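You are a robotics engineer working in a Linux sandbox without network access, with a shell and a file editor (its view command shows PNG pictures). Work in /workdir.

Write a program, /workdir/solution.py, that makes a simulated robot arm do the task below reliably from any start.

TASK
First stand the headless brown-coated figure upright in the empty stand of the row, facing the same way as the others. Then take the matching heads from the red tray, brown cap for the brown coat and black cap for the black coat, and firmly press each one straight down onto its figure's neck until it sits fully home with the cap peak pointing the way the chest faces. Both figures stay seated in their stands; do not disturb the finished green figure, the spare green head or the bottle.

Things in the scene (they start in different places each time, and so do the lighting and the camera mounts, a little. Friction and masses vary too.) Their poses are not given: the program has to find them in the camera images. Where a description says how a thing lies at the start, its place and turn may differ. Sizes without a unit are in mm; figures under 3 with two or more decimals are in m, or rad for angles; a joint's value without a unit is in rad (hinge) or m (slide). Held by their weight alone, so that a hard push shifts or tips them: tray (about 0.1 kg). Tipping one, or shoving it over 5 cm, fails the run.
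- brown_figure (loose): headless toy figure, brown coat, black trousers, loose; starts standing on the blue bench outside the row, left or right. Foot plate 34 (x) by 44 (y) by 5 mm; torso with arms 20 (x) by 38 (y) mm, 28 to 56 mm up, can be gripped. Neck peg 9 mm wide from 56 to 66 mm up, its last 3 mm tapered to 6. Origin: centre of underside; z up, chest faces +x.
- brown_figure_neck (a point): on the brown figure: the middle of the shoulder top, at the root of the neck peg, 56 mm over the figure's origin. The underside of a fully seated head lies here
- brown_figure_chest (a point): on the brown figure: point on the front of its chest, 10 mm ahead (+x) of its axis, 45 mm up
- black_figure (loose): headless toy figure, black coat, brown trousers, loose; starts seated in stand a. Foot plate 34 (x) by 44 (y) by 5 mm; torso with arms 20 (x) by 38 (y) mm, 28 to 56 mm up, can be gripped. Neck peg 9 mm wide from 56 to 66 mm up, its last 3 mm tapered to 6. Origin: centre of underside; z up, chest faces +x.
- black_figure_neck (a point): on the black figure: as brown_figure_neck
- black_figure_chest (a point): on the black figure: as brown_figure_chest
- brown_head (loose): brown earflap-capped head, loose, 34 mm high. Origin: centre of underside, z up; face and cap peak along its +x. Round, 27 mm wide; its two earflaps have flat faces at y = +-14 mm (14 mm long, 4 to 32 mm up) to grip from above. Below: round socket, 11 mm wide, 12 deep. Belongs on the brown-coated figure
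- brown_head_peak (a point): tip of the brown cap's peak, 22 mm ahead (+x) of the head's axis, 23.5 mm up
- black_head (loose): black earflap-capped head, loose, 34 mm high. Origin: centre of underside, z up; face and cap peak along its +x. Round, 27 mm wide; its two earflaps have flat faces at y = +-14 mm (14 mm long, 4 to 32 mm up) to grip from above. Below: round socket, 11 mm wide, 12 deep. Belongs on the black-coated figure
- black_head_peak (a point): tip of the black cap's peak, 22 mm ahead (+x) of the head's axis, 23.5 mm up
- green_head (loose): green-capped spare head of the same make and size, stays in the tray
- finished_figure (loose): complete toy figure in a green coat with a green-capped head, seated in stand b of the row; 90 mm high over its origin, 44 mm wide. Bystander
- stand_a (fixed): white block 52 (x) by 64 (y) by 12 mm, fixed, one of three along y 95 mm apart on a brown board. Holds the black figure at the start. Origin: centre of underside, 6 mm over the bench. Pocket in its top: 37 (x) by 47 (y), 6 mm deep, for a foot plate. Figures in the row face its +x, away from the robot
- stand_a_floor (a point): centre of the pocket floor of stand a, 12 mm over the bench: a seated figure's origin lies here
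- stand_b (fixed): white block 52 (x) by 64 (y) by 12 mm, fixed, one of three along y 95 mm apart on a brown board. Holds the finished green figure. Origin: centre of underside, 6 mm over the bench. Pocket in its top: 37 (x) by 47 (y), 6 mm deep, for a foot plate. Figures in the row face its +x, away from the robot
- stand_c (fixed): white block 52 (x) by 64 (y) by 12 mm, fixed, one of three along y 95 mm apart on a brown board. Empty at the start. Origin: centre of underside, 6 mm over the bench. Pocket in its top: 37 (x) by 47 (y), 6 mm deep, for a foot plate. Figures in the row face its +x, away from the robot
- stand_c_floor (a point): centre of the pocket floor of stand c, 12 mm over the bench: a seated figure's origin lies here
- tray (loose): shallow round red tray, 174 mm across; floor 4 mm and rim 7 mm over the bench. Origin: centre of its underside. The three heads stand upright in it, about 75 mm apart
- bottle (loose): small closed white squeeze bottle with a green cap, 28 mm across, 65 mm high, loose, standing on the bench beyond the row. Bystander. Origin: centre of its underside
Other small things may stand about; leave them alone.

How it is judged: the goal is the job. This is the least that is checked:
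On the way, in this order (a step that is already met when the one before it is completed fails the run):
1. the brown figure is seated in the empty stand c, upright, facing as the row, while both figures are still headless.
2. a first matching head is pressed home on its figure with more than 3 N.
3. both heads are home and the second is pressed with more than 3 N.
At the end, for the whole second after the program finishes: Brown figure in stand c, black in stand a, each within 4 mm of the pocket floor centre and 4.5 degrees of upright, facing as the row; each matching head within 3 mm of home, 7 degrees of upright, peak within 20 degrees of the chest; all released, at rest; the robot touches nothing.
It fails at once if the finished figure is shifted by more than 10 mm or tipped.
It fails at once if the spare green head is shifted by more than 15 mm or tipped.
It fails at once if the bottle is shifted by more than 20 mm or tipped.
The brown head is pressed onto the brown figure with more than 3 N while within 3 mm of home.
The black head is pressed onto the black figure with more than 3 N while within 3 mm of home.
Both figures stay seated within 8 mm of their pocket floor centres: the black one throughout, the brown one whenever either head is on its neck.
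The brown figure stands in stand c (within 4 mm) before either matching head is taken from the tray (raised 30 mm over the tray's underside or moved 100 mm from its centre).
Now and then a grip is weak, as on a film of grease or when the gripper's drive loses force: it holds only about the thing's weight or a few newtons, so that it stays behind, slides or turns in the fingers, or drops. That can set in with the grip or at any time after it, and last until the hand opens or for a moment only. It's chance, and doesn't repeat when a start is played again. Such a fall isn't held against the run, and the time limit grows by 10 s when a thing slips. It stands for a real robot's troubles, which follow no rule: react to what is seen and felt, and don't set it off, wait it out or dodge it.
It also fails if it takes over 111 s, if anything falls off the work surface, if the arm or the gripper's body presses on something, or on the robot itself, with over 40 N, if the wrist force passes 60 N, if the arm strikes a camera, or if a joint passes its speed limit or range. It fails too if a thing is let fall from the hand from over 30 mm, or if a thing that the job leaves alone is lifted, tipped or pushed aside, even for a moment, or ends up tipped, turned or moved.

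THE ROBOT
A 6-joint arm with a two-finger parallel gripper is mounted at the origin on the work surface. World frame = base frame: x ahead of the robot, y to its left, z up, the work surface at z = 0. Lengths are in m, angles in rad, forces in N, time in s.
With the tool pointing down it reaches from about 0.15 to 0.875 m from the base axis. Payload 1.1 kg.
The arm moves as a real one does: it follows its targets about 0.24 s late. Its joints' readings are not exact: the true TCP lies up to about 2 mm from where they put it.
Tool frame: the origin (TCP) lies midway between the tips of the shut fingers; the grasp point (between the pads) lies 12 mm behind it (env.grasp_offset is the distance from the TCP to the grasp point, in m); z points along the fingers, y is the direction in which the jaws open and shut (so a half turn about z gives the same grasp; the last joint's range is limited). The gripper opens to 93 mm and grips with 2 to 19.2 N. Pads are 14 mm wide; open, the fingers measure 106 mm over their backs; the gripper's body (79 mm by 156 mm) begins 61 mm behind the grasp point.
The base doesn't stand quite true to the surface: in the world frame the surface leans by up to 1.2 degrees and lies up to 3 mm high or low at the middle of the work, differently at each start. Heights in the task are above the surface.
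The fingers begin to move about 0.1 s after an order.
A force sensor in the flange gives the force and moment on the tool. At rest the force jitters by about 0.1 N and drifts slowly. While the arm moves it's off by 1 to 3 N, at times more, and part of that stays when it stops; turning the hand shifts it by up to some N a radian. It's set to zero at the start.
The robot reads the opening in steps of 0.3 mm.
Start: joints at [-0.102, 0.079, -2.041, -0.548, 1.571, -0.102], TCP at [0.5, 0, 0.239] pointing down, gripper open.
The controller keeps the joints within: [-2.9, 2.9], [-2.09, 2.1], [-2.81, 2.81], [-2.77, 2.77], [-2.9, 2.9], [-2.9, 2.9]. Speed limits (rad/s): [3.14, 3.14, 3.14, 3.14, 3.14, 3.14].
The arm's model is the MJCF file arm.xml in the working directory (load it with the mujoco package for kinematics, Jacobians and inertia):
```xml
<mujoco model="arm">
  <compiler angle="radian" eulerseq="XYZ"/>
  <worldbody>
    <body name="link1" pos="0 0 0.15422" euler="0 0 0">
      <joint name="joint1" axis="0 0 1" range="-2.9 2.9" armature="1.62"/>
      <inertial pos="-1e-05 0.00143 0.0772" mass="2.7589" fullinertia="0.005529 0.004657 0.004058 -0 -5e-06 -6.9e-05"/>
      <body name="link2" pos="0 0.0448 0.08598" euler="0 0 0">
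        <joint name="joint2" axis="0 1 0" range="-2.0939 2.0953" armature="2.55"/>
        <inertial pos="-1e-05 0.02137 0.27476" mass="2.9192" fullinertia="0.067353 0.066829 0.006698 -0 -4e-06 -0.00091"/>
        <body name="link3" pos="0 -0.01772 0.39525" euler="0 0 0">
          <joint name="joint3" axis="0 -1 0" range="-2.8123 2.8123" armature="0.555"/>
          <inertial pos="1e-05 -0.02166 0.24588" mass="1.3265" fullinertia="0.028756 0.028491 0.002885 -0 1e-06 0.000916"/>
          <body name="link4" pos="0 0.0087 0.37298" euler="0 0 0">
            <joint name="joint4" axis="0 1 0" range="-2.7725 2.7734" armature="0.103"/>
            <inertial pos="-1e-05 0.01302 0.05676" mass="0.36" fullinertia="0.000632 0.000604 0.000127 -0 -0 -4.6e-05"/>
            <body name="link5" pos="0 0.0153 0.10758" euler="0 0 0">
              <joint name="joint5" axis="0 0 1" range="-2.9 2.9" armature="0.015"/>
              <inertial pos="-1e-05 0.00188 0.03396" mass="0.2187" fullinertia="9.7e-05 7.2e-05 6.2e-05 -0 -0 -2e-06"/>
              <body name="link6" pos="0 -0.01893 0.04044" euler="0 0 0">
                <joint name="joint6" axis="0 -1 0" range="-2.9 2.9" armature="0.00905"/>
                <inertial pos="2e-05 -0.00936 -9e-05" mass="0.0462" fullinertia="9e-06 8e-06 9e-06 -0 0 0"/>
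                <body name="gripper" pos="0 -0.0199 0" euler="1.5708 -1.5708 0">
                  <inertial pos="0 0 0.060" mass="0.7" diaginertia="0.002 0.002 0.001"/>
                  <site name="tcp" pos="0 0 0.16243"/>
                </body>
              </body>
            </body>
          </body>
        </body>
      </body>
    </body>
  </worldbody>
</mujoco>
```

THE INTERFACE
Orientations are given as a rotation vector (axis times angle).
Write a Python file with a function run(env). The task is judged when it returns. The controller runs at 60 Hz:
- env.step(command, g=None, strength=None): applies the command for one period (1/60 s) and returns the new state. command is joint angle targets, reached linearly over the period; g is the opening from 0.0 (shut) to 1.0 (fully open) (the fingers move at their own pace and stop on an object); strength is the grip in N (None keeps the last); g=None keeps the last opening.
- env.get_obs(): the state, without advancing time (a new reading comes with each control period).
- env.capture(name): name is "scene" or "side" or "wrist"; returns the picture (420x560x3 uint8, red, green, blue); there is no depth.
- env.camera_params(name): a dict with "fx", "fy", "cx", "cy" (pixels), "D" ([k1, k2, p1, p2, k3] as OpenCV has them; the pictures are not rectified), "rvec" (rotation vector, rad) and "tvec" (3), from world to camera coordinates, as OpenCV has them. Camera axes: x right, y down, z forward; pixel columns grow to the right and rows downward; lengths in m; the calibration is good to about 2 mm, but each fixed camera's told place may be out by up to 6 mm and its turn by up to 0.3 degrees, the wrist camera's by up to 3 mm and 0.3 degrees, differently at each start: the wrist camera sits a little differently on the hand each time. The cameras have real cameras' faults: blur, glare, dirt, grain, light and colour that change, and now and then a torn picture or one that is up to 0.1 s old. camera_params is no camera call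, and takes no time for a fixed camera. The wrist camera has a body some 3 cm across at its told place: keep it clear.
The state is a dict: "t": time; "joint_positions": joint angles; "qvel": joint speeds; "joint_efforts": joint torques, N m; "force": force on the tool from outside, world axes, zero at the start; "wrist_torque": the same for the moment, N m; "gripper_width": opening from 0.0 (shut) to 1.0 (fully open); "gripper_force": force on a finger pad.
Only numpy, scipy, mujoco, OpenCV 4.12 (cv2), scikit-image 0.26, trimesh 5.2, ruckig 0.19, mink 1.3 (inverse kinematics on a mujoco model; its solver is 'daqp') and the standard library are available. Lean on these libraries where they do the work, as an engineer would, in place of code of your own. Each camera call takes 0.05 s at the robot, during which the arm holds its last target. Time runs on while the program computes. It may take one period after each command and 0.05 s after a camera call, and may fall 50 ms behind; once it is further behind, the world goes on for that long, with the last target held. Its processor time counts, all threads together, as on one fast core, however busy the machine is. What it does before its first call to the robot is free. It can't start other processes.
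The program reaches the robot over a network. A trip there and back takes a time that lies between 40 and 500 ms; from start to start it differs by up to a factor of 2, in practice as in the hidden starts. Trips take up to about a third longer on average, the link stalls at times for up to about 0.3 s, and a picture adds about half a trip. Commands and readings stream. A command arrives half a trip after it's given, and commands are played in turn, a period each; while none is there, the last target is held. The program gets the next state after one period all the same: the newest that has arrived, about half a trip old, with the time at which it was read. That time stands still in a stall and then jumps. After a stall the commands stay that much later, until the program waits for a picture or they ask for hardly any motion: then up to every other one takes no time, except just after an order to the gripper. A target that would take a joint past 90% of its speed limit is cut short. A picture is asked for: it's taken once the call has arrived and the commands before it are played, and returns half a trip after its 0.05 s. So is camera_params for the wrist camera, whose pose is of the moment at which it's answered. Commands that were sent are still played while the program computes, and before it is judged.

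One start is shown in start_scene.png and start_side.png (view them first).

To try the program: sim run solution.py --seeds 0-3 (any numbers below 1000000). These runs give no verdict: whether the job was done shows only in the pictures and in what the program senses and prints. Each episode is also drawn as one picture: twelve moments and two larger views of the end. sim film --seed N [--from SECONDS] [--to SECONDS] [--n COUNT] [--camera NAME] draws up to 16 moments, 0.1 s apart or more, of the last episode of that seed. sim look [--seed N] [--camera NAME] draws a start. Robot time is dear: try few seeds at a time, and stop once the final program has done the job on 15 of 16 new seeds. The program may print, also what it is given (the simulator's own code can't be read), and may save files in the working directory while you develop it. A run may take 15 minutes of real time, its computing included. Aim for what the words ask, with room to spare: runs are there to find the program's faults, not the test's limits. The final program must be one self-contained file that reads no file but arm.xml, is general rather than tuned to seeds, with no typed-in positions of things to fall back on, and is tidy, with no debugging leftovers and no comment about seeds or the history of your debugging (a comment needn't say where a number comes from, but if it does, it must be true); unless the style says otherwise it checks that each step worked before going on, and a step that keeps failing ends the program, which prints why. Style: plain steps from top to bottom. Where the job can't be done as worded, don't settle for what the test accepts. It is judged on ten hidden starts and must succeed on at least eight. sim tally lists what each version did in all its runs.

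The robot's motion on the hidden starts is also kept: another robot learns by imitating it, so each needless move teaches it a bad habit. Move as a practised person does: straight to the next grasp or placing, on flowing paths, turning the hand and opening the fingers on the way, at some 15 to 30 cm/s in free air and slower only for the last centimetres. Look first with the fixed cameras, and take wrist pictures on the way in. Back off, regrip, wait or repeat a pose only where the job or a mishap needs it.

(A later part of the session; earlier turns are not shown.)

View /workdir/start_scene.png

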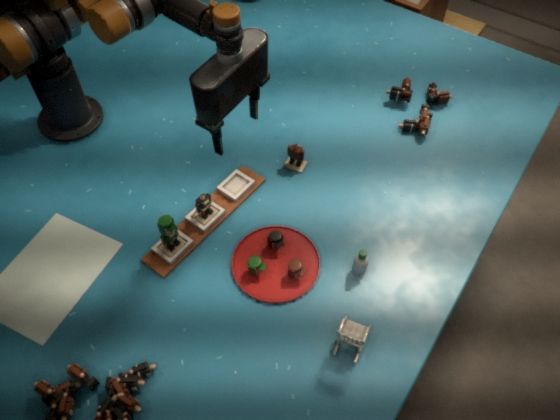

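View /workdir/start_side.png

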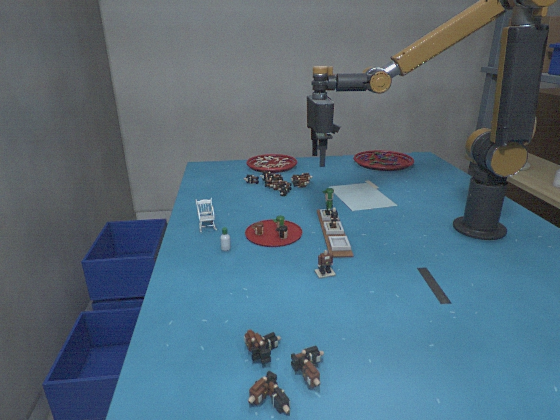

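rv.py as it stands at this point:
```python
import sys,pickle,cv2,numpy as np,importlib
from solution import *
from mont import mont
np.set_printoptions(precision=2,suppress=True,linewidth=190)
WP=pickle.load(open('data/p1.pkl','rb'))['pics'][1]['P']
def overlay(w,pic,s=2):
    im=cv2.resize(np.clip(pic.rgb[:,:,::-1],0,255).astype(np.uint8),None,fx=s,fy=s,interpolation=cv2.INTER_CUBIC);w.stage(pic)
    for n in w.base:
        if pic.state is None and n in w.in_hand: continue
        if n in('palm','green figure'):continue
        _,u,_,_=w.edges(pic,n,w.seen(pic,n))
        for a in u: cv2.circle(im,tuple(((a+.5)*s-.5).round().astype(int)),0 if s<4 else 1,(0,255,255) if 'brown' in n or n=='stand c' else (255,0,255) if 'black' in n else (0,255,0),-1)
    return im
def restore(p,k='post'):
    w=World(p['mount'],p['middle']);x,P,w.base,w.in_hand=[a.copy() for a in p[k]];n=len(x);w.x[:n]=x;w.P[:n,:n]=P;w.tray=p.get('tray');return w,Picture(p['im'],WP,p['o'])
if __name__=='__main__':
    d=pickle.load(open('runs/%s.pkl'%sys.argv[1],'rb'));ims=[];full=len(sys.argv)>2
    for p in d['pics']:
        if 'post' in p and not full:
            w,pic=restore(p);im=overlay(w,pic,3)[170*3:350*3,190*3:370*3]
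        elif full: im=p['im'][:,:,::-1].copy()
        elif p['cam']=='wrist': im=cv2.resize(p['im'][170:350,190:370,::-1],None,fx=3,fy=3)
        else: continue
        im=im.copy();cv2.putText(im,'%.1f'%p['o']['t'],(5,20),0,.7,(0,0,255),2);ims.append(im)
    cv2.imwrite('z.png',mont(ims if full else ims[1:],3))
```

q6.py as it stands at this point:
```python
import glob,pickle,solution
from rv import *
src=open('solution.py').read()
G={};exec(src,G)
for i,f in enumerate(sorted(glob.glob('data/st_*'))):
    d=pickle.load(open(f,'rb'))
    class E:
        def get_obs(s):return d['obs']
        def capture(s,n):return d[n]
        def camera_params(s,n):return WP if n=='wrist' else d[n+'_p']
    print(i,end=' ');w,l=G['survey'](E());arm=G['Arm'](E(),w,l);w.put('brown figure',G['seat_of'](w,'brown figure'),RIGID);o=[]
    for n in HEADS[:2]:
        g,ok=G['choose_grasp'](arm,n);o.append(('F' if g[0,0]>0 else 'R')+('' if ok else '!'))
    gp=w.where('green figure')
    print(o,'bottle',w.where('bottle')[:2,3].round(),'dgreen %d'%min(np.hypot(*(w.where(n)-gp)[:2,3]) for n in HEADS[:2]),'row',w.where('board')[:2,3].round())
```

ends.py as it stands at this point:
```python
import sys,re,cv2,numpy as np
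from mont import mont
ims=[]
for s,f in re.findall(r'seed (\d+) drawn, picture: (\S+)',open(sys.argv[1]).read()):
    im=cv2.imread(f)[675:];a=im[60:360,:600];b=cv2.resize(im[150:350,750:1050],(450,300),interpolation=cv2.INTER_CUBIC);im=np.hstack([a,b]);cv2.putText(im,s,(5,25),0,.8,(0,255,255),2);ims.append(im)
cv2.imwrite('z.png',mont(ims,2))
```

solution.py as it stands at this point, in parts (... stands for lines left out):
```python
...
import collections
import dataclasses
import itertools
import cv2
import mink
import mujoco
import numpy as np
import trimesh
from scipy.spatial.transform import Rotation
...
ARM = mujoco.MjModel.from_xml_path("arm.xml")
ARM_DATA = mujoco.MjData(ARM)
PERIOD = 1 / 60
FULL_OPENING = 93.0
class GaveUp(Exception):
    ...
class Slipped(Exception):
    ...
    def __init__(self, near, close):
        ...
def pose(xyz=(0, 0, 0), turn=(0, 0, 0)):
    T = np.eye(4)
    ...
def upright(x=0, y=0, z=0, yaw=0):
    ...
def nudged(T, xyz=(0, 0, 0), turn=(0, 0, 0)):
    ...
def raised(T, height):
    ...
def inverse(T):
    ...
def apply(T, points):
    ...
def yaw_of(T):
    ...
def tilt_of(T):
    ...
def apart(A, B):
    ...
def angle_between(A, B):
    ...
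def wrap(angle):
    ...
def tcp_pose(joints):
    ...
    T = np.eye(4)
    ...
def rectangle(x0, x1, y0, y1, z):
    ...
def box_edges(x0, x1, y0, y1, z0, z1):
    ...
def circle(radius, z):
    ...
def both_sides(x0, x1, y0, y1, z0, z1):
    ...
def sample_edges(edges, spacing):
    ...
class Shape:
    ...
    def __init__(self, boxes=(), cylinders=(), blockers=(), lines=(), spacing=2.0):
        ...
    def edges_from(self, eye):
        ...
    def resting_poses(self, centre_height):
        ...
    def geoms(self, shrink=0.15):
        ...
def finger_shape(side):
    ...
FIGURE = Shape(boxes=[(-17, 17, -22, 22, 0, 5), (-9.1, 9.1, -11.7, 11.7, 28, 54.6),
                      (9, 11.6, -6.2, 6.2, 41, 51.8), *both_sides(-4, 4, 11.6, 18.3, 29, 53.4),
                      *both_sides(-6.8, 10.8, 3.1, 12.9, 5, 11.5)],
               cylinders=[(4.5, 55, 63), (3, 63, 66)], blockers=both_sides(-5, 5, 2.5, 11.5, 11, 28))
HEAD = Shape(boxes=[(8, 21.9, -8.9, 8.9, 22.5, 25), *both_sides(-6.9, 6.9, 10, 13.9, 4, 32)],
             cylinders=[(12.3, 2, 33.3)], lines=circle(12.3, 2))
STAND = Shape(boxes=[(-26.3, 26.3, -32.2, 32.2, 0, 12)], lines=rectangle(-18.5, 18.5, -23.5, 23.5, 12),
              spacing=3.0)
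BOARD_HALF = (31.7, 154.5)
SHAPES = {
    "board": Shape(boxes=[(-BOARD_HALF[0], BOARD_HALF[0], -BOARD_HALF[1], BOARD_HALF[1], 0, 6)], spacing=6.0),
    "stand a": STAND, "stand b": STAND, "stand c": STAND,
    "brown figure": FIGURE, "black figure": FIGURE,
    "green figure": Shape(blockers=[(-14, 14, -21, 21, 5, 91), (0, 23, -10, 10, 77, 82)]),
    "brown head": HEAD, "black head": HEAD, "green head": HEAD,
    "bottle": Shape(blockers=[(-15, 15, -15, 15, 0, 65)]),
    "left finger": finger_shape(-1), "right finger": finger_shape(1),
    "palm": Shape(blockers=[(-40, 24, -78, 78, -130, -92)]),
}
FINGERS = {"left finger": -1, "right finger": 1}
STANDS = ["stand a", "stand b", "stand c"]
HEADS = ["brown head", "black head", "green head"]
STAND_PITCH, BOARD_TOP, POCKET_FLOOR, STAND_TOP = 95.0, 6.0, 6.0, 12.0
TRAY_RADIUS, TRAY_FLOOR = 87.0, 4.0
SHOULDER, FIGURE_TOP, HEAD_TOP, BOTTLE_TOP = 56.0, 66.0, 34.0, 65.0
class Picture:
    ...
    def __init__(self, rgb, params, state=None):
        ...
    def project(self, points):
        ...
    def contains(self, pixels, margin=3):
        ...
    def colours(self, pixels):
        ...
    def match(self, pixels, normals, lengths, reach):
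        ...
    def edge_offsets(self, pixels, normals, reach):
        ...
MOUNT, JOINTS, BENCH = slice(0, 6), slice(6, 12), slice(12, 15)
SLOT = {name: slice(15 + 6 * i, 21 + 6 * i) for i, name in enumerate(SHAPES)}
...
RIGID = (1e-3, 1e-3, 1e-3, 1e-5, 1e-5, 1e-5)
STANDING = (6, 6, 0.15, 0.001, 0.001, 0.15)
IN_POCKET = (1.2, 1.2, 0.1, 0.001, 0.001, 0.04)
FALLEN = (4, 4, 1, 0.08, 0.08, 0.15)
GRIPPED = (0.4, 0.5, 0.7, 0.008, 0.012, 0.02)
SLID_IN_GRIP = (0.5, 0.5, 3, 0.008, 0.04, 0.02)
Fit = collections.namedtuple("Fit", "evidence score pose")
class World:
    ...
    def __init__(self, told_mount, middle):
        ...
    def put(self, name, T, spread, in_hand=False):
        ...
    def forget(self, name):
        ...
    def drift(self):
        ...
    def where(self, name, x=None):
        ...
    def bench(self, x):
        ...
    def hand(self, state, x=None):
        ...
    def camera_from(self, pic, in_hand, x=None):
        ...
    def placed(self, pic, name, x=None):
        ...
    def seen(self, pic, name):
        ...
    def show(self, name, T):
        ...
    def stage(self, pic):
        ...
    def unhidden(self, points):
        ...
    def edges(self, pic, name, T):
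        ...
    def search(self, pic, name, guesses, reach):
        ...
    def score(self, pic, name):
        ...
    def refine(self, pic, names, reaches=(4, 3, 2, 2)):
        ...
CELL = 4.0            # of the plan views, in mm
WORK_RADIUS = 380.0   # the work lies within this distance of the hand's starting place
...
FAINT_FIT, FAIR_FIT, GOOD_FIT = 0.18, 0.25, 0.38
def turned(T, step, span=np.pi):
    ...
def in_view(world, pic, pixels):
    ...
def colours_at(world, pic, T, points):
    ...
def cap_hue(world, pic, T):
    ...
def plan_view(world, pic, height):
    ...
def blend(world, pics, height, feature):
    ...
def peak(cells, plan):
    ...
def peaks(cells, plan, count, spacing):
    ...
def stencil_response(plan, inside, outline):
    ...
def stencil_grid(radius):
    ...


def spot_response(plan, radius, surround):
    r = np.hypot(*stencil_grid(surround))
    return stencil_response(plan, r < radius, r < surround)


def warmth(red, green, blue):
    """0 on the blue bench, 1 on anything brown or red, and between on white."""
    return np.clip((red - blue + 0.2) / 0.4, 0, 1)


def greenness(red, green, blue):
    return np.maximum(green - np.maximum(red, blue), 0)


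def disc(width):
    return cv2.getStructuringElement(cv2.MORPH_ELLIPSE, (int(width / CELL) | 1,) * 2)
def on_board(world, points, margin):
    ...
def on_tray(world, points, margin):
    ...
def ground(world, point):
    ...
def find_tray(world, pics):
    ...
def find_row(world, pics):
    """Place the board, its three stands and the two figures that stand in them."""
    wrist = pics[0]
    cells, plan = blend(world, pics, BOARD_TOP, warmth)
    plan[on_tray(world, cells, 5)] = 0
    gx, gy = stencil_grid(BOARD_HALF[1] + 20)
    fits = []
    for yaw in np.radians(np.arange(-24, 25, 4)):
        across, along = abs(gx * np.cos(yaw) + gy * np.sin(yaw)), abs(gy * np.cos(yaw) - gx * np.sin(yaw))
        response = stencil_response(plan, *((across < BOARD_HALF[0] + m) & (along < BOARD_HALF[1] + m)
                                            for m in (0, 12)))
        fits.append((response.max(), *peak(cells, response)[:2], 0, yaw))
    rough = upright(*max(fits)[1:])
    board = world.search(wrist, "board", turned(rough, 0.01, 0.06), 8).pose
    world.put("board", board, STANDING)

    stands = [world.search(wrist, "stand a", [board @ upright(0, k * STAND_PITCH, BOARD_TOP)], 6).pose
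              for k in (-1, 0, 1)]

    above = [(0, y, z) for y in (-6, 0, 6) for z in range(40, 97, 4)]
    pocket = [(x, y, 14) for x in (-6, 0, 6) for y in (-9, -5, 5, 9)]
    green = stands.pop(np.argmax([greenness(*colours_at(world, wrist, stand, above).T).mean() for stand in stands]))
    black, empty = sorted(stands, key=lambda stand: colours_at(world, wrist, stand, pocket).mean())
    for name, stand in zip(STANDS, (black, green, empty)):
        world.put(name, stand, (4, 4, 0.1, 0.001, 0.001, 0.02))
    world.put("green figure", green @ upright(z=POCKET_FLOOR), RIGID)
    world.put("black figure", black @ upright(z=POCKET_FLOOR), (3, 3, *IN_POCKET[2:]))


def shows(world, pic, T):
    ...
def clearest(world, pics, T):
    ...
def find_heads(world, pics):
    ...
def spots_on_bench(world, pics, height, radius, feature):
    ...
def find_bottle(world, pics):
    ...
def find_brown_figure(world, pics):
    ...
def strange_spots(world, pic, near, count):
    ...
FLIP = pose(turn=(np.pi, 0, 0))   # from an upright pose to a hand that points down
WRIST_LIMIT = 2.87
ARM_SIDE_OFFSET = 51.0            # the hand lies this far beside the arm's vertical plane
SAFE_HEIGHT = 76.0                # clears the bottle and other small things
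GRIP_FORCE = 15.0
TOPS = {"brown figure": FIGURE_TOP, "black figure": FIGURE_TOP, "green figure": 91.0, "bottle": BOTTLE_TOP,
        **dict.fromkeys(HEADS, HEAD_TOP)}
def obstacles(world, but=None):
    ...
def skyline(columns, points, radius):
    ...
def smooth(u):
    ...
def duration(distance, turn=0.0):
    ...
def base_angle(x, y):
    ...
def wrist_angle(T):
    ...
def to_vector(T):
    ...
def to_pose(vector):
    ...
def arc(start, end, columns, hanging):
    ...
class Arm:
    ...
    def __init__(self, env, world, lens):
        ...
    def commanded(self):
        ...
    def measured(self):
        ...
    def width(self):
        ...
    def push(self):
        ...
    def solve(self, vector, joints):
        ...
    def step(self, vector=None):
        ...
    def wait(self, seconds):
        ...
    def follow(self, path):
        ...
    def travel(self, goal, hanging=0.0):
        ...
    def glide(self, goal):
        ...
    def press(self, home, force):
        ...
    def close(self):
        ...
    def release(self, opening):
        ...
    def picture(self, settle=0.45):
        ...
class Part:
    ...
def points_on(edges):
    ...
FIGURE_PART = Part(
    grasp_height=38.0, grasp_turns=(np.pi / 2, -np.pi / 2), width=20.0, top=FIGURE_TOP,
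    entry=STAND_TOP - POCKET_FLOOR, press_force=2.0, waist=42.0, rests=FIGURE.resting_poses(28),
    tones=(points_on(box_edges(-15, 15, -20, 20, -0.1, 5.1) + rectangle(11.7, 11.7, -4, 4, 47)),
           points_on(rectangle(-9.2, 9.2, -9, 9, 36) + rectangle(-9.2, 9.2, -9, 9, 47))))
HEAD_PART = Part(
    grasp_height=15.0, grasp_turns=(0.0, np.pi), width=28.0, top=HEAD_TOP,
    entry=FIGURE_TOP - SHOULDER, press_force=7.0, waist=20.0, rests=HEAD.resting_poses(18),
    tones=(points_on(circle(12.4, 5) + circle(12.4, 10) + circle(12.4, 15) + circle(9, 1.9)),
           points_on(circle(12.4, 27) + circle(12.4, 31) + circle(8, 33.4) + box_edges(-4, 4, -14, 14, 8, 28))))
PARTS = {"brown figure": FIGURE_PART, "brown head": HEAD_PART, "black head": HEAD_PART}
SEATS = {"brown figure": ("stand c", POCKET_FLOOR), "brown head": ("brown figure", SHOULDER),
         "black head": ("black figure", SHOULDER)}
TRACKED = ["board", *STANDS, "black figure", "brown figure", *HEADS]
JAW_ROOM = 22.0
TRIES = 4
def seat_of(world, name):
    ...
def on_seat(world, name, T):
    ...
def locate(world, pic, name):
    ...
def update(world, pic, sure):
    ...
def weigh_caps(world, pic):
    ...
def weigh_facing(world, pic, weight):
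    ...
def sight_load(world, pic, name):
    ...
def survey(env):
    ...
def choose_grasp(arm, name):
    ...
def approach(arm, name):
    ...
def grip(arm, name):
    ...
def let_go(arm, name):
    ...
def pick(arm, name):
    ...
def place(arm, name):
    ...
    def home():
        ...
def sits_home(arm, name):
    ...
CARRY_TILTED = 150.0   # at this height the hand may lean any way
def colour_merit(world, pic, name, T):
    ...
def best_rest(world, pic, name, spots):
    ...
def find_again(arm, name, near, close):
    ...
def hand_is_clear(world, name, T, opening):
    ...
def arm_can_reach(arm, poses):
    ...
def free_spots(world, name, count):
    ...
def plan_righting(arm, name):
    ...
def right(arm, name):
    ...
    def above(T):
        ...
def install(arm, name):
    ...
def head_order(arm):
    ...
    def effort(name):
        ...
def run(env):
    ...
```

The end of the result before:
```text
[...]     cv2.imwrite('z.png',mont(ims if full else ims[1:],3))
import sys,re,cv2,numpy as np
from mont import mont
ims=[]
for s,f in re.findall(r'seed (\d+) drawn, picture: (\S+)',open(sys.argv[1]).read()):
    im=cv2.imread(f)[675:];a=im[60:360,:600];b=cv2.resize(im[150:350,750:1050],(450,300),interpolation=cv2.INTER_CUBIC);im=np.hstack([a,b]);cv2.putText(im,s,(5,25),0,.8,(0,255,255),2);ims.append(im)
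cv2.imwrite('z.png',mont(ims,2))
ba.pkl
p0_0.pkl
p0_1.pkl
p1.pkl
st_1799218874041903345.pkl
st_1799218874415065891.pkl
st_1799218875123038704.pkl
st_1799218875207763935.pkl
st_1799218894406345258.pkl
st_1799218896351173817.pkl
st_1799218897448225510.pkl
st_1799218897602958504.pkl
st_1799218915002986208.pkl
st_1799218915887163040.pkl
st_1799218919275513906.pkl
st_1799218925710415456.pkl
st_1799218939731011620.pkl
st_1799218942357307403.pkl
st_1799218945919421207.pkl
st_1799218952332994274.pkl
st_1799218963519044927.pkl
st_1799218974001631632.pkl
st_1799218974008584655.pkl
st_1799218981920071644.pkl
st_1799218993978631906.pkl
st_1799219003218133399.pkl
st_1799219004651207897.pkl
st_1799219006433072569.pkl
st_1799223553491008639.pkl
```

```bash
cd /workdir && python - <<'E'
s=open('solution.py').read()
old=s[s.index("    wrist = pics[0]\n    cells, plan = blend(world, pics, BOARD_TOP, warmth)"):s.index('    world.put("board", board, STANDING)')]
new='''    wrist = pics[0]
    cells, plan = blend(world, [wrist], BOARD_TOP, warmth)
    plan[on_tray(world, cells, 5)] = 0
    gx, gy = stencil_grid(BOARD_HALF[1] + 20)
    yaws, responses = np.radians(np.arange(-24, 25, 4)), []
    for yaw in yaws:
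        across, along = abs(gx * np.cos(yaw) + gy * np.sin(yaw)), abs(gy * np.cos(yaw) - gx * np.sin(yaw))
        responses.append(stencil_response(plan, *((across < BOARD_HALF[0] + m) & (along < BOARD_HALF[1] + m)
                                                  for m in (0, 12))))
    cells[..., 2] = yaws[np.argmax(responses, axis=0)]   # each cell now holds x, y and its best yaw
    guesses = [T for x, y, yaw in peaks(cells, np.max(responses, axis=0), 3, 20)
               for T in turned(upright(x, y, 0, yaw), 0.01, 0.06)]
    board = world.search(wrist, "board", guesses, 8).pose
'''
s=s.replace(old,new)
s=s.replace('''    """0 on the blue bench, 1 on anything brown or red, and between on white."""
    return np.clip((red - blue + 0.2) / 0.4, 0, 1)''','''    """0 on the blue bench, 1 on anything brown or red, and between on white."""
    return np.clip((red - blue + 0.2) / 0.4, 0, 1)''')
open('solution.py','w').write(s)
E
cat > q9.py <<'E'
import glob,time
from rv import *
import solution as S
ims=[]
for i,f in enumerate(sorted(glob.glob('data/st_*'))):
    d=pickle.load(open(f,'rb'))
    wrist=Picture(d['wrist'],WP,d['obs']);scene=Picture(d['scene'],d['scene_p']);hand=tcp_pose(d['obs']['joint_positions']);w=World(inverse(wrist.told@hand),hand[:3,3])
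    w.refine(wrist,FINGERS,(24,16,8,4,2,2))
    find_tray(w,[wrist,scene]);t=time.process_time();find_row(w,[wrist,scene]);t=time.process_time()-t
    for g in ( find_heads, find_bottle, find_brown_figure): g(w,[wrist,scene])
    w.refine(wrist,['board',*STANDS,'black figure'])
    cells,col,cov=plan_view(w,wrist,6);rb=col[...,0]-col[...,2]
    inb=on_board(w,cells,-3)&cov
    print(i,'%.2f'%t,np.array([w.score(wrist,n) for n in (*FINGERS,'board',*STANDS)]),w.where('board')[:2,3].round(),'fig',w.where('brown figure')[:2,3].round(),'bench rb %.2f'%np.median(rb[cov]),'board',np.percentile(rb[inb],[25,50,75,90]))
cv2.imwrite('z.png',np.hstack([overlay(w,wrist),overlay(w,scene)[:,200:900]]))
E
OMP_NUM_THREADS=1 python q9.py
```

```text
0 0.31 [0.87 0.89 0.91 0.77 0.79 0.87] [462.  90.] fig [621. -68.] bench rb -0.59 board [0.01 0.08 0.41 0.43]
1 0.35 [0.88 0.89 0.91 0.82 0.81 0.83] [466.  25.] fig [608. 146.] bench rb -0.49 board [0.03 0.11 0.41 0.47]
2 0.34 [0.87 0.89 0.91 0.76 0.79 0.86] [468.  -0.] fig [613. 137.] bench rb -0.57 board [0.   0.06 0.39 0.45]
3 0.38 [0.88 0.85 0.91 0.76 0.8  0.82] [417. -90.] fig [518.  46.] bench rb -0.46 board [0.05 0.12 0.4  0.5 ]
4 0.24 [0.87 0.88 0.84 0.75 0.7  0.81] [ 472. -118.] fig [512. 112.] bench rb -0.57 board [-0.02  0.02  0.35  0.41]
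5 0.23 [0.88 0.89 0.91 0.8  0.86 0.88] [470.   3.] fig [612. 239.] bench rb -0.73 board [-0.16 -0.09  0.25  0.28]
6 0.31 [0.87 0.89 0.87 0.77 0.81 0.77] [425.  35.] fig [556. -55.] bench rb -0.50 board [0.   0.05 0.24 0.33]
7 0.24 [0.89 0.88 0.89 0.75 0.8  0.88] [438.  70.] fig [521. 167.] bench rb -0.55 board [0.03 0.07 0.36 0.44]
8 0.24 [0.88 0.89 0.89 0.81 0.83 0.81] [429. -77.] fig [606. -71.] bench rb -0.57 board [-0.    0.06  0.45  0.49]
9 0.23 [0.86 0.89 0.87 0.76 0.75 0.81] [440. -90.] fig [574.  79.] bench rb -0.59 board [-0.    0.04  0.35  0.51]
10 0.24 [0.88 0.88 0.91 0.8  0.82 0.87] [451.  36.] fig [ 631. -126.] bench rb -0.57 board [-0.02  0.06  0.47  0.51]
11 0.25 [0.88 0.89 0.93 0.81 0.84 0.85] [482. -14.] fig [656.  31.] bench rb -0.53 board [-0.01  0.07  0.39  0.43]
12 0.24 [0.85 0.88 0.9  0.77 0.84 0.83] [ 442. -125.] fig [ 682. -180.] bench rb -0.57 board [-0.    0.07  0.39  0.45]
13 0.39 [0.88 0.89 0.91 0.85 0.79 0.88] [462.  26.] fig [612. 143.] bench rb -0.68 board [-0.09 -0.06  0.3   0.37]
14 0.36 [0.88 0.89 0.9  0.77 0.84 0.84] [428. -89.] fig [562. -81.] bench rb -0.55 board [-0.03  0.05  0.4   0.45]
15 0.24 [0.88 0.9  0.91 0.83 0.78 0.81] [ 423. -110.] fig [ 515. -218.] bench rb -0.36 board [0.19 0.24 0.54 0.58]
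16 0.37 [0.87 0.86 0.85 0.77 0.77 0.86] [504.  10.] fig [629.  88.] bench rb -0.46 board [0.04 0.07 0.27 0.36]
17 0.27 [0.86 0.89 0.83 0.8  0.74 0.77] [428.   0.] fig [575. -26.] bench rb -0.61 board [-0.05  0.02  0.29  0.38]
18 0.24 [0.86 0.88 0.9  0.78 0.81 0.81] [480. 117.] fig [589. 223.] bench rb -0.54 board [-0.02  0.04  0.43  0.48]
19 0.27 [0.87 0.88 0.92 0.82 0.79 0.85] [494. 108.] fig [615. -96.] bench rb -0.53 board [0.05 0.11 0.45 0.57]
20 0.23 [0.87 0.89 0.91 0.84 0.84 0.88] [469. -90.] fig [ 669. -216.] bench rb -0.59 board [-0.03  0.04  0.33  0.42]
21 0.27 [0.89 0.89 0.94 0.81 0.79 0.8 ] [462.  10.] fig [ 608. -118.] bench rb -0.48 board [0.   0.05 0.45 0.48]
22 0.24 [0.87 0.89 0.95 0.72 0.83 0.76] [454.  -8.] fig [619. 158.] bench rb -0.37 board [0.   0.06 0.45 0.57]
23 0.23 [0.86 0.89 0.91 0.79 0.82 0.86] [445.  22.] fig [684.  52.] bench rb -0.46 board [0.12 0.21 0.57 0.59]
24 0.31 [0.88 0.89 0.9  0.77 0.8  0.88] [427. -14.] fig [705. -68.] bench rb -0.70 board [-0.17 -0.09  0.14  0.25]
```

```bash
cd /workdir && python - <<'E'
s=open('solution.py').read()
s=s.replace('''    cells, plan = blend(world, [wrist], BOARD_TOP, warmth)
    plan[on_tray(world, cells, 5)] = 0
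''','''    cells, colours, covered = plan_view(world, wrist, BOARD_TOP)
    warmth = colours[..., 0] - colours[..., 2]
    plan = np.clip((warmth - np.median(warmth[covered]) - 0.25) / 0.45, 0, 1)   # 0 on the blue bench, 1 on brown
    plan[~covered | on_tray(world, cells, 5)] = 0
''')
a=s.index("def warmth(");b=s.index("def greenness(")
s=s[:a]+s[b:]
open('solution.py','w').write(s)
E
grep -n warmth solution.py; OMP_NUM_THREADS=1 python q9.py | cut -c1-90; OMP_NUM_THREADS=1 python q6.py
```

View /workdir/z.png

```text
556:    warmth = colours[..., 0] - colours[..., 2]
557:    plan = np.clip((warmth - np.median(warmth[covered]) - 0.25) / 0.45, 0, 1)   # 0 on the blue bench, 1 on brown
0 0.38 [0.87 0.89 0.91 0.77 0.79 0.87] [462.  90.] fig [621. -68.] bench rb -0.59 board [0
1 0.39 [0.88 0.89 0.91 0.82 0.81 0.83] [466.  25.] fig [608. 146.] bench rb -0.49 board [0
2 0.39 [0.87 0.89 0.91 0.76 0.79 0.86] [468.  -0.] fig [613. 137.] bench rb -0.57 board [0
3 0.36 [0.88 0.85 0.91 0.76 0.8  0.82] [417. -90.] fig [518.  46.] bench rb -0.46 board [0
4 0.39 [0.87 0.88 0.84 0.75 0.7  0.81] [ 472. -118.] fig [512. 112.] bench rb -0.57 board 
5 0.39 [0.88 0.89 0.91 0.8  0.86 0.88] [470.   3.] fig [612. 239.] bench rb -0.73 board [-
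6 0.39 [0.87 0.89 0.87 0.78 0.81 0.77] [425.  35.] fig [556. -55.] bench rb -0.50 board [0
7 0.42 [0.89 0.88 0.89 0.75 0.8  0.88] [438.  70.] fig [521. 167.] bench rb -0.55 board [0
8 0.38 [0.88 0.89 0.89 0.81 0.83 0.81] [429. -77.] fig [606. -71.] bench rb -0.57 board [-
9 0.39 [0.86 0.89 0.87 0.76 0.75 0.81] [440. -90.] fig [574.  79.] bench rb -0.59 board [-
10 0.37 [0.88 0.88 0.91 0.8  0.82 0.87] [451.  36.] fig [ 631. -126.] bench rb -0.57 board
11 0.23 [0.88 0.89 0.93 0.82 0.83 0.85] [482. -14.] fig [656.  31.] bench rb -0.53 board [
12 0.23 [0.85 0.88 0.9  0.77 0.84 0.83] [ 442. -125.] fig [ 682. -180.] bench rb -0.57 boa
13 0.23 [0.88 0.89 0.91 0.85 0.79 0.88] [462.  26.] fig [612. 143.] bench rb -0.68 board [
14 0.23 [0.88 0.89 0.9  0.77 0.84 0.84] [428. -89.] fig [562. -81.] bench rb -0.55 board [
15 0.23 [0.88 0.9  0.91 0.83 0.78 0.81] [ 423. -110.] fig [ 515. -218.] bench rb -0.36 boa
16 0.22 [0.87 0.86 0.85 0.77 0.77 0.86] [504.  10.] fig [629.  88.] bench rb -0.46 board [
17 0.24 [0.86 0.89 0.83 0.8  0.74 0.77] [428.   0.] fig [575. -26.] bench rb -0.61 board [
18 0.23 [0.86 0.88 0.9  0.78 0.81 0.81] [480. 117.] fig [589. 223.] bench rb -0.54 board [
19 0.22 [0.87 0.88 0.92 0.82 0.79 0.85] [494. 108.] fig [615. -96.] bench rb -0.53 board [
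20 0.24 [0.87 0.89 0.91 0.84 0.84 0.88] [469. -90.] fig [ 669. -216.] bench rb -0.59 board
21 0.24 [0.89 0.89 0.94 0.81 0.79 0.8 ] [462.  10.] fig [ 608. -118.] bench rb -0.48 board
22 0.25 [0.87 0.89 0.95 0.72 0.83 0.76] [454.  -8.] fig [619. 158.] bench rb -0.37 board [
23 0.28 [0.86 0.89 0.91 0.79 0.82 0.86] [445.  22.] fig [684.  52.] bench rb -0.46 board [
24 0.39 [0.88 0.89 0.9  0.77 0.8  0.88] [427. -14.] fig [705. -68.] bench rb -0.70 board [
0 ['F', 'F'] bottle [763.   8.] dgreen 154 row [462.  90.]
1 ['F', 'F'] bottle [723. -24.] dgreen 141 row [466.  25.]
2 ['F', 'F'] bottle [739.  20.] dgreen 292 row [468.  -0.]
3 ['F', 'R'] bottle [663.  84.] dgreen 266 row [417. -90.]
4 ['F', 'F'] bottle [740.  52.] dgreen 259 row [ 472. -118.]
5 ['F', 'F'] bottle [696.  28.] dgreen 164 row [469.   3.]
6 ['F', 'F'] bottle [731.   4.] dgreen 211 row [425.  35.]
7 ['F', 'F'] bottle [748. -20.] dgreen 344 row [438.  70.]
8 ['F', 'F'] bottle [744.  24.] dgreen 153 row [429. -77.]
9 ['F', 'F'] bottle [731. -16.] dgreen 165 row [440. -90.]
10 ['F', 'F'] bottle [740.   0.] dgreen 131 row [450.  36.]
11 ['F', 'F'] bottle [728.  -8.] dgreen 232 row [482. -14.]
12 ['F', 'F'] bottle [755.   0.] dgreen 201 row [ 442. -125.]
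13 ['F', 'F'] bottle [727.  16.] dgreen 132 row [462.  25.]
14 ['F', 'F'] bottle [756.  12.] dgreen 151 row [428. -89.]
15 ['R', 'F'] bottle [699. -24.] dgreen 384 row [ 423. -110.]
16 ['F', 'R!'] bottle [719.  16.] dgreen 146 row [503.  10.]
17 ['R', 'F'] bottle [716. -20.] dgreen 198 row [428.   0.]
18 ['R!', 'F'] bottle [708.   8.] dgreen 457 row [480. 117.]
19 ['F', 'R'] bottle [708. -28.] dgreen 135 row [494. 109.]
20 ['F', 'F'] bottle [748. -32.] dgreen 266 row [469. -89.]
21 ['F', 'F'] bottle [723. -12.] dgreen 250 row [462.  11.]
22 ['F', 'F'] bottle [735. -12.] dgreen 209 row [453.  -8.]
23 ['R', 'F'] bottle [683. -16.] dgreen 317 row [445.  22.]
24 ['F', 'F'] bottle [735.  64.] dgreen 208 row [427. -14.]
```

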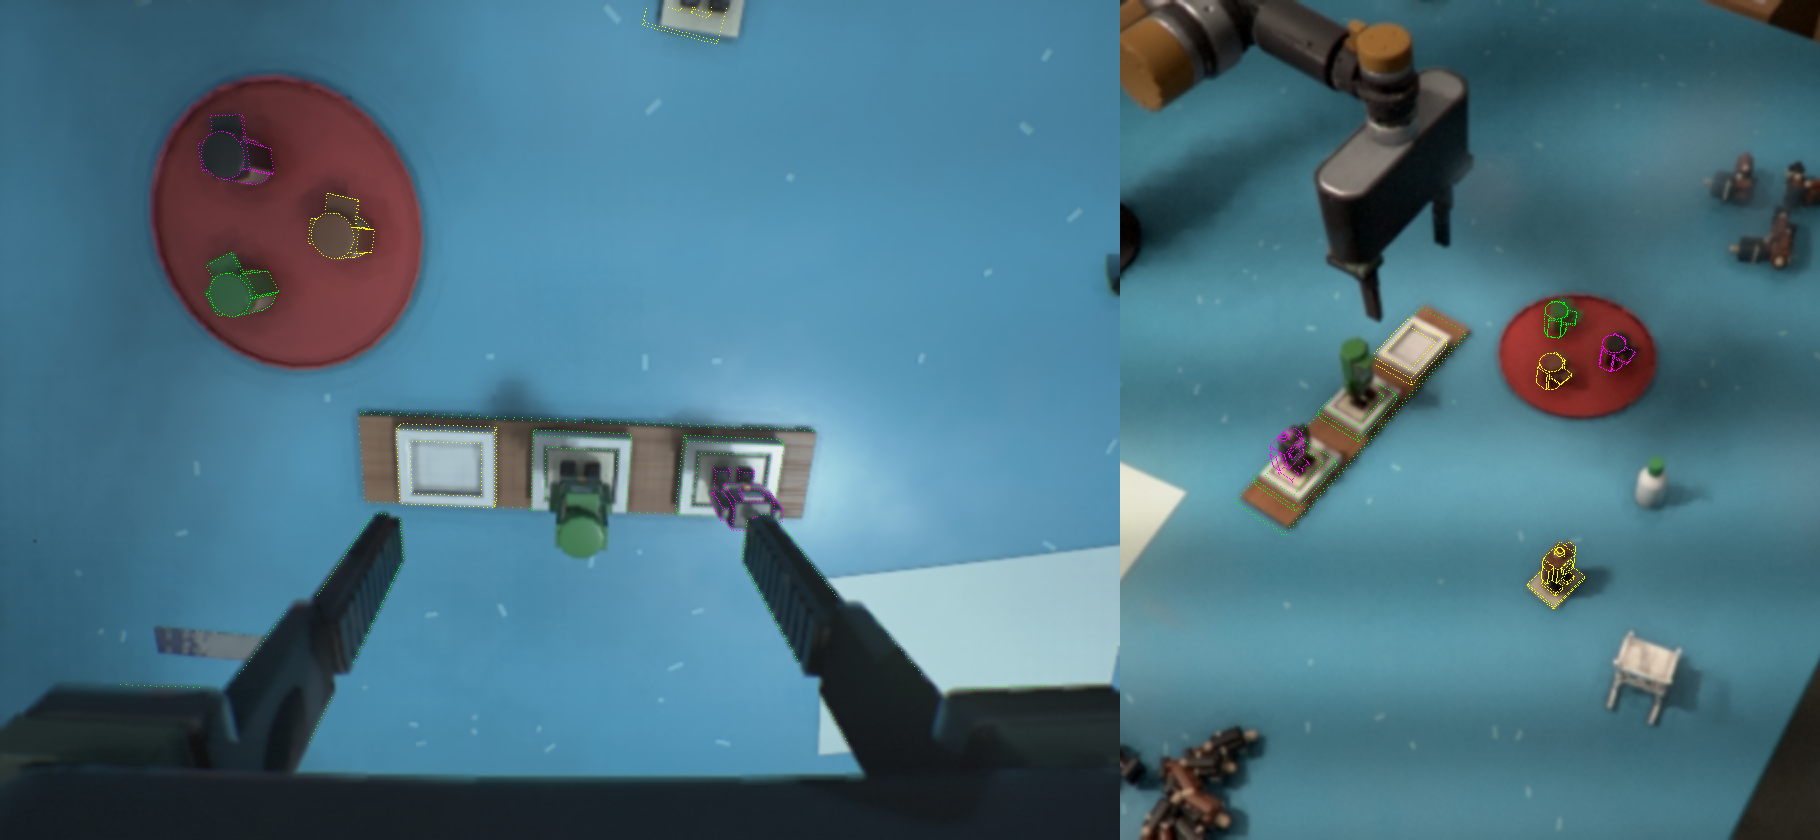

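```bash
cd /workdir && cp solution.py v2.py && sim run solution.py --seeds 109 | tee f.txt && python ends.py f.txt
```

View /workdir/z.png

```text
seed 109: ran (34.28 s, 1.12 s of it while the program computed)
  peaks (forces smoothed over 0.04 s; joint_speed as a share of its limit): {'wrist_N': 10.62, 'joint_speed': 0.62}
  printed:
    the brown figure is home
    the brown head is home
    the black head is home
seed 109 drawn, picture: /workdir/pics/film_67_109.png
1 run
```

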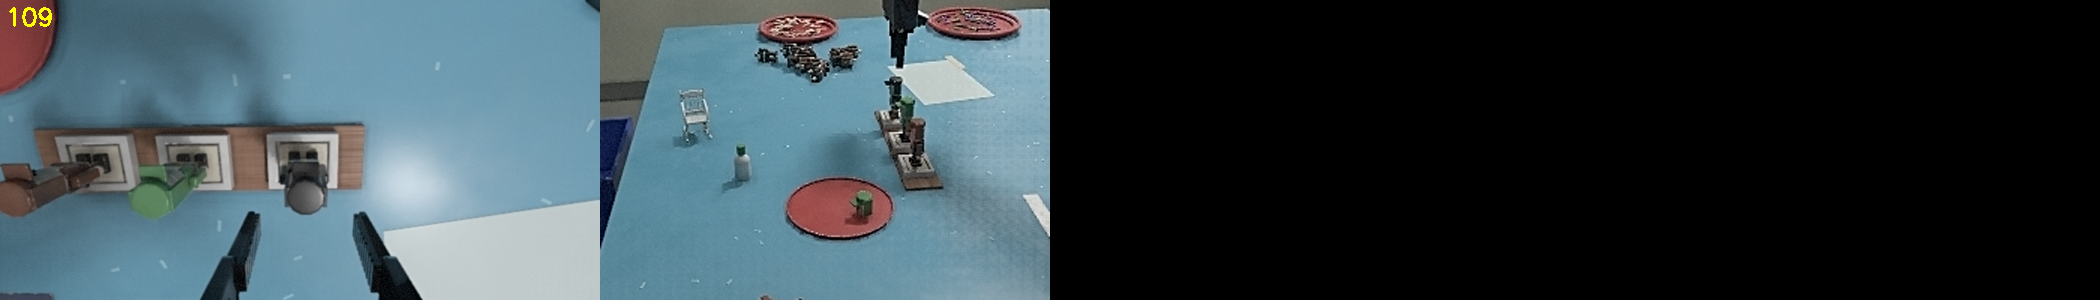

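```bash
cd /workdir && sim run solution.py --seeds 200-207 | tee f.txt && python ends.py f.txt
```

View /workdir/z.png

```text
seed 200: ran (32.6 s, 0.93 s of it while the program computed)
  peaks (forces smoothed over 0.04 s; joint_speed as a share of its limit): {'wrist_N': 11.98, 'joint_speed': 0.55}
  printed:
    the brown figure is home
    the brown head is home
    the black head is home
seed 201: ran (33.9 s, 0.79 s of it while the program computed)
  peaks (forces smoothed over 0.04 s; joint_speed as a share of its limit): {'wrist_N': 9.05, 'joint_speed': 0.68}
  printed:
    the brown figure is home
    the brown head is home
    the black head is home
seed 202: ran (38.46 s, 1.57 s of it while the program computed)
  peaks (forces smoothed over 0.04 s; joint_speed as a share of its limit): {'wrist_N': 9.8, 'joint_speed': 0.69}
  printed:
    the brown figure is home
    the brown head is home
    the black head is not in the fingers; looking for it
    the black head is home
seed 203: ran (33.29 s, 0.68 s of it while the program computed)
  peaks (forces smoothed over 0.04 s; joint_speed as a share of its limit): {'wrist_N': 9.74, 'joint_speed': 0.69}
  printed:
    the brown figure is home
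    the black head is home
    the brown head is home
seed 204: ran (33.27 s, 0.98 s of it while the program computed)
  peaks (forces smoothed over 0.04 s; joint_speed as a share of its limit): {'wrist_N': 7.96, 'joint_speed': 0.7}
  printed:
    the brown figure is home
    the black head is home
    the brown head is home
seed 205: ran (38.17 s, 1.23 s of it while the program computed)
  peaks (forces smoothed over 0.04 s; joint_speed as a share of its limit): {'wrist_N': 30.65, 'joint_speed': 0.71}
  printed:
    the brown figure is home
    the brown head stopped 9.0 mm short of home; sighting it again
    the brown head is home
    the black head is home
seed 206: ran (35.34 s, 0.72 s of it while the program computed)
  peaks (forces smoothed over 0.04 s; joint_speed as a share of its limit): {'wrist_N': 9.92, 'joint_speed': 0.71}
  printed:
    the brown figure is home
    the black head is home
    the brown head is home
seed 207: ran (35.51 s, 0.95 s of it while the program computed)
  peaks (forces smoothed over 0.04 s; joint_speed as a share of its limit): {'wrist_N': 7.93, 'joint_speed': 0.64}
  printed:
    the brown figure is home
    the black head is home
    the brown head is home
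seed 200 drawn, picture: /workdir/pics/film_75_200.png
seed 201 drawn, picture: /workdir/pics/film_75_201.png
seed 202 drawn, picture: /workdir/pics/film_75_202.png
seed 203 drawn, picture: /workdir/pics/film_75_203.png
seed 204 drawn, picture: /workdir/pics/film_75_204.png
seed 205 drawn, picture: /workdir/pics/film_75_205.png
seed 206 drawn, picture: /workdir/pics/film_75_206.png
seed 207 drawn, picture: /workdir/pics/film_75_207.png
8 run
```

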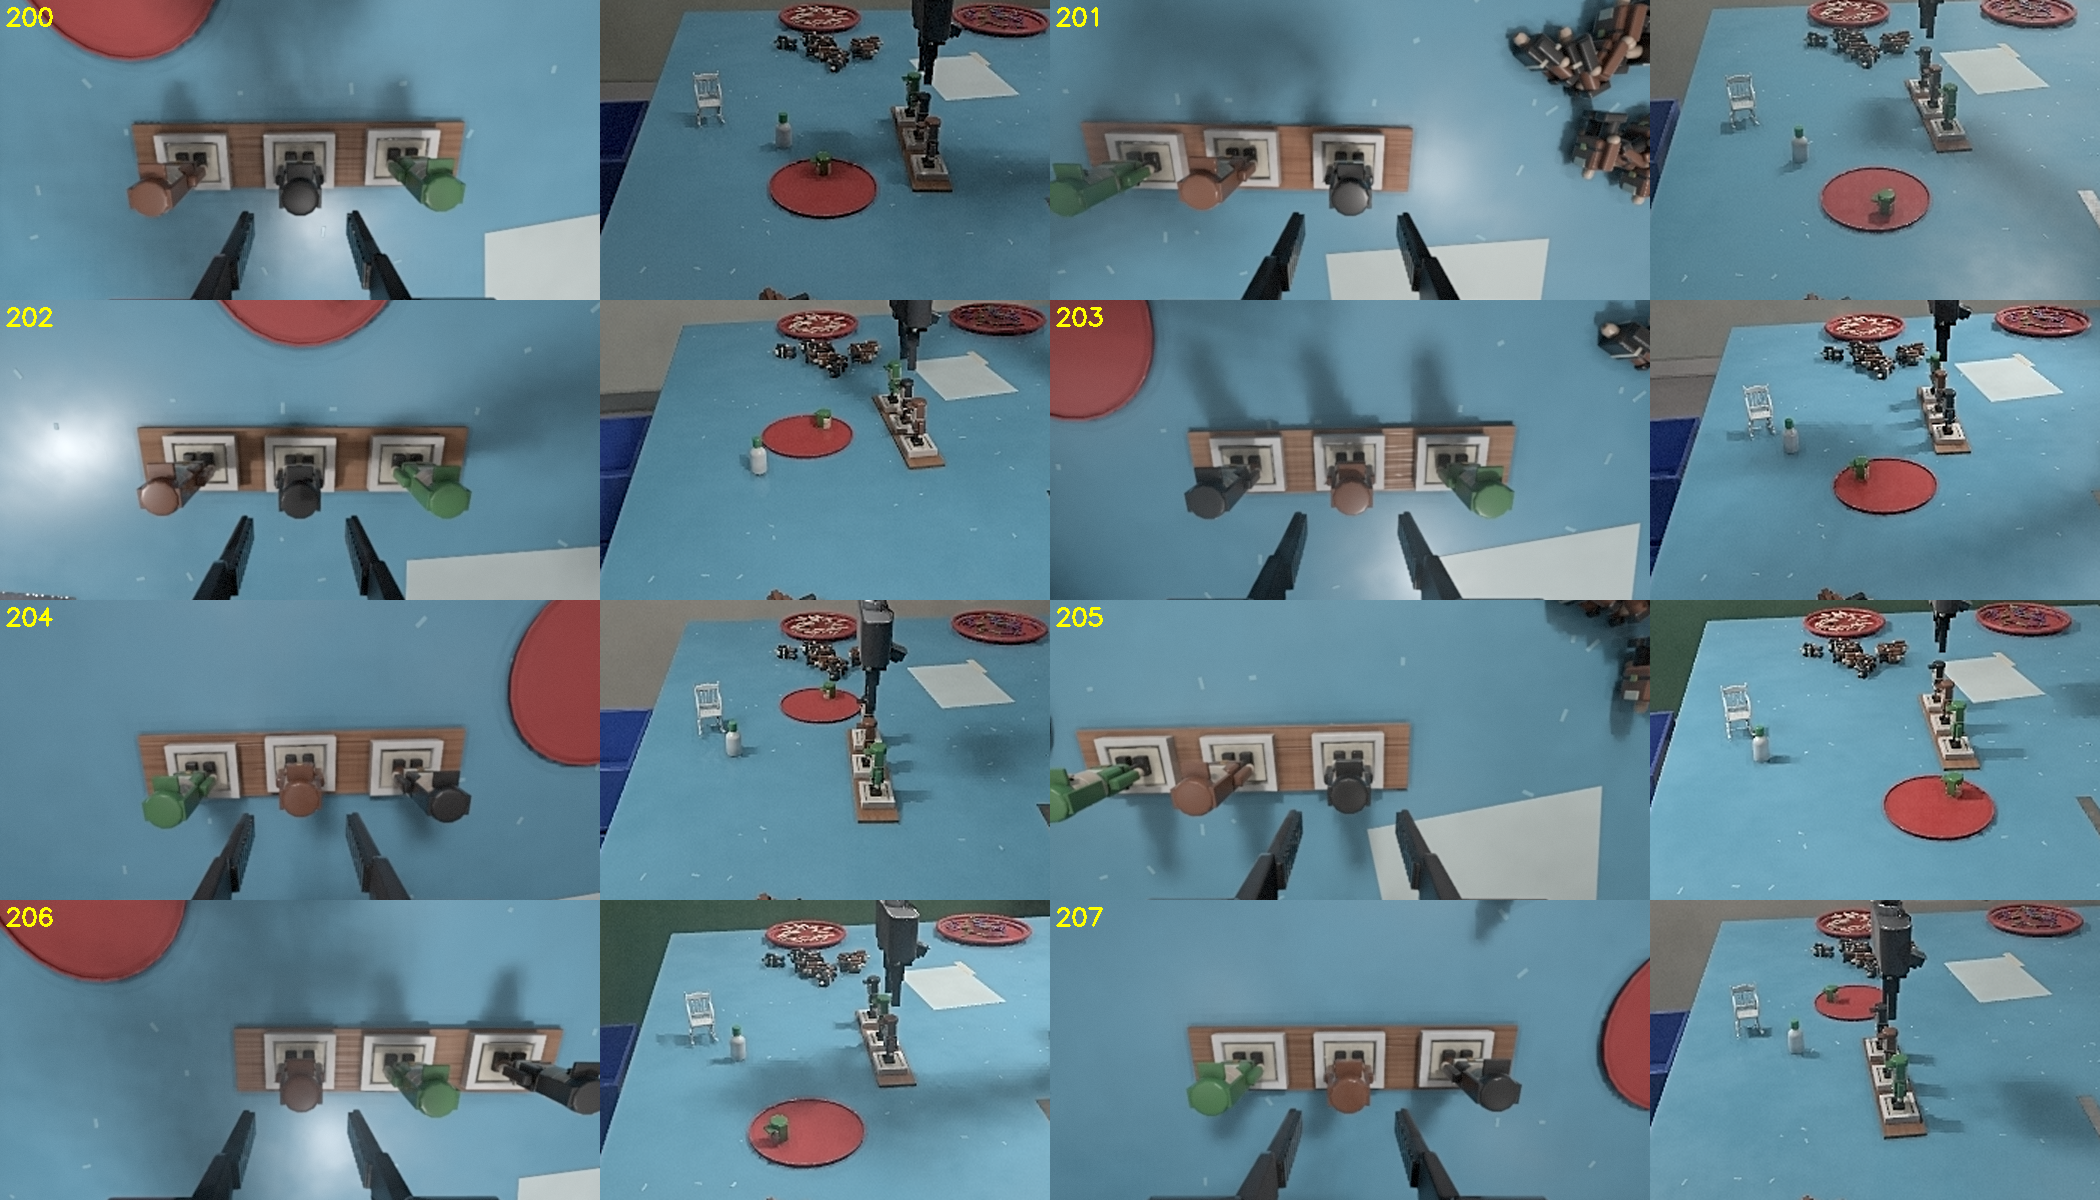

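```bash
cd /workdir && sim film --seed 205 --from 13 --to 25 --n 16 --camera wrist
```

```text
picture: /workdir/pics/part_3_205.png
```

View /workdir/pics/part_3_205.png

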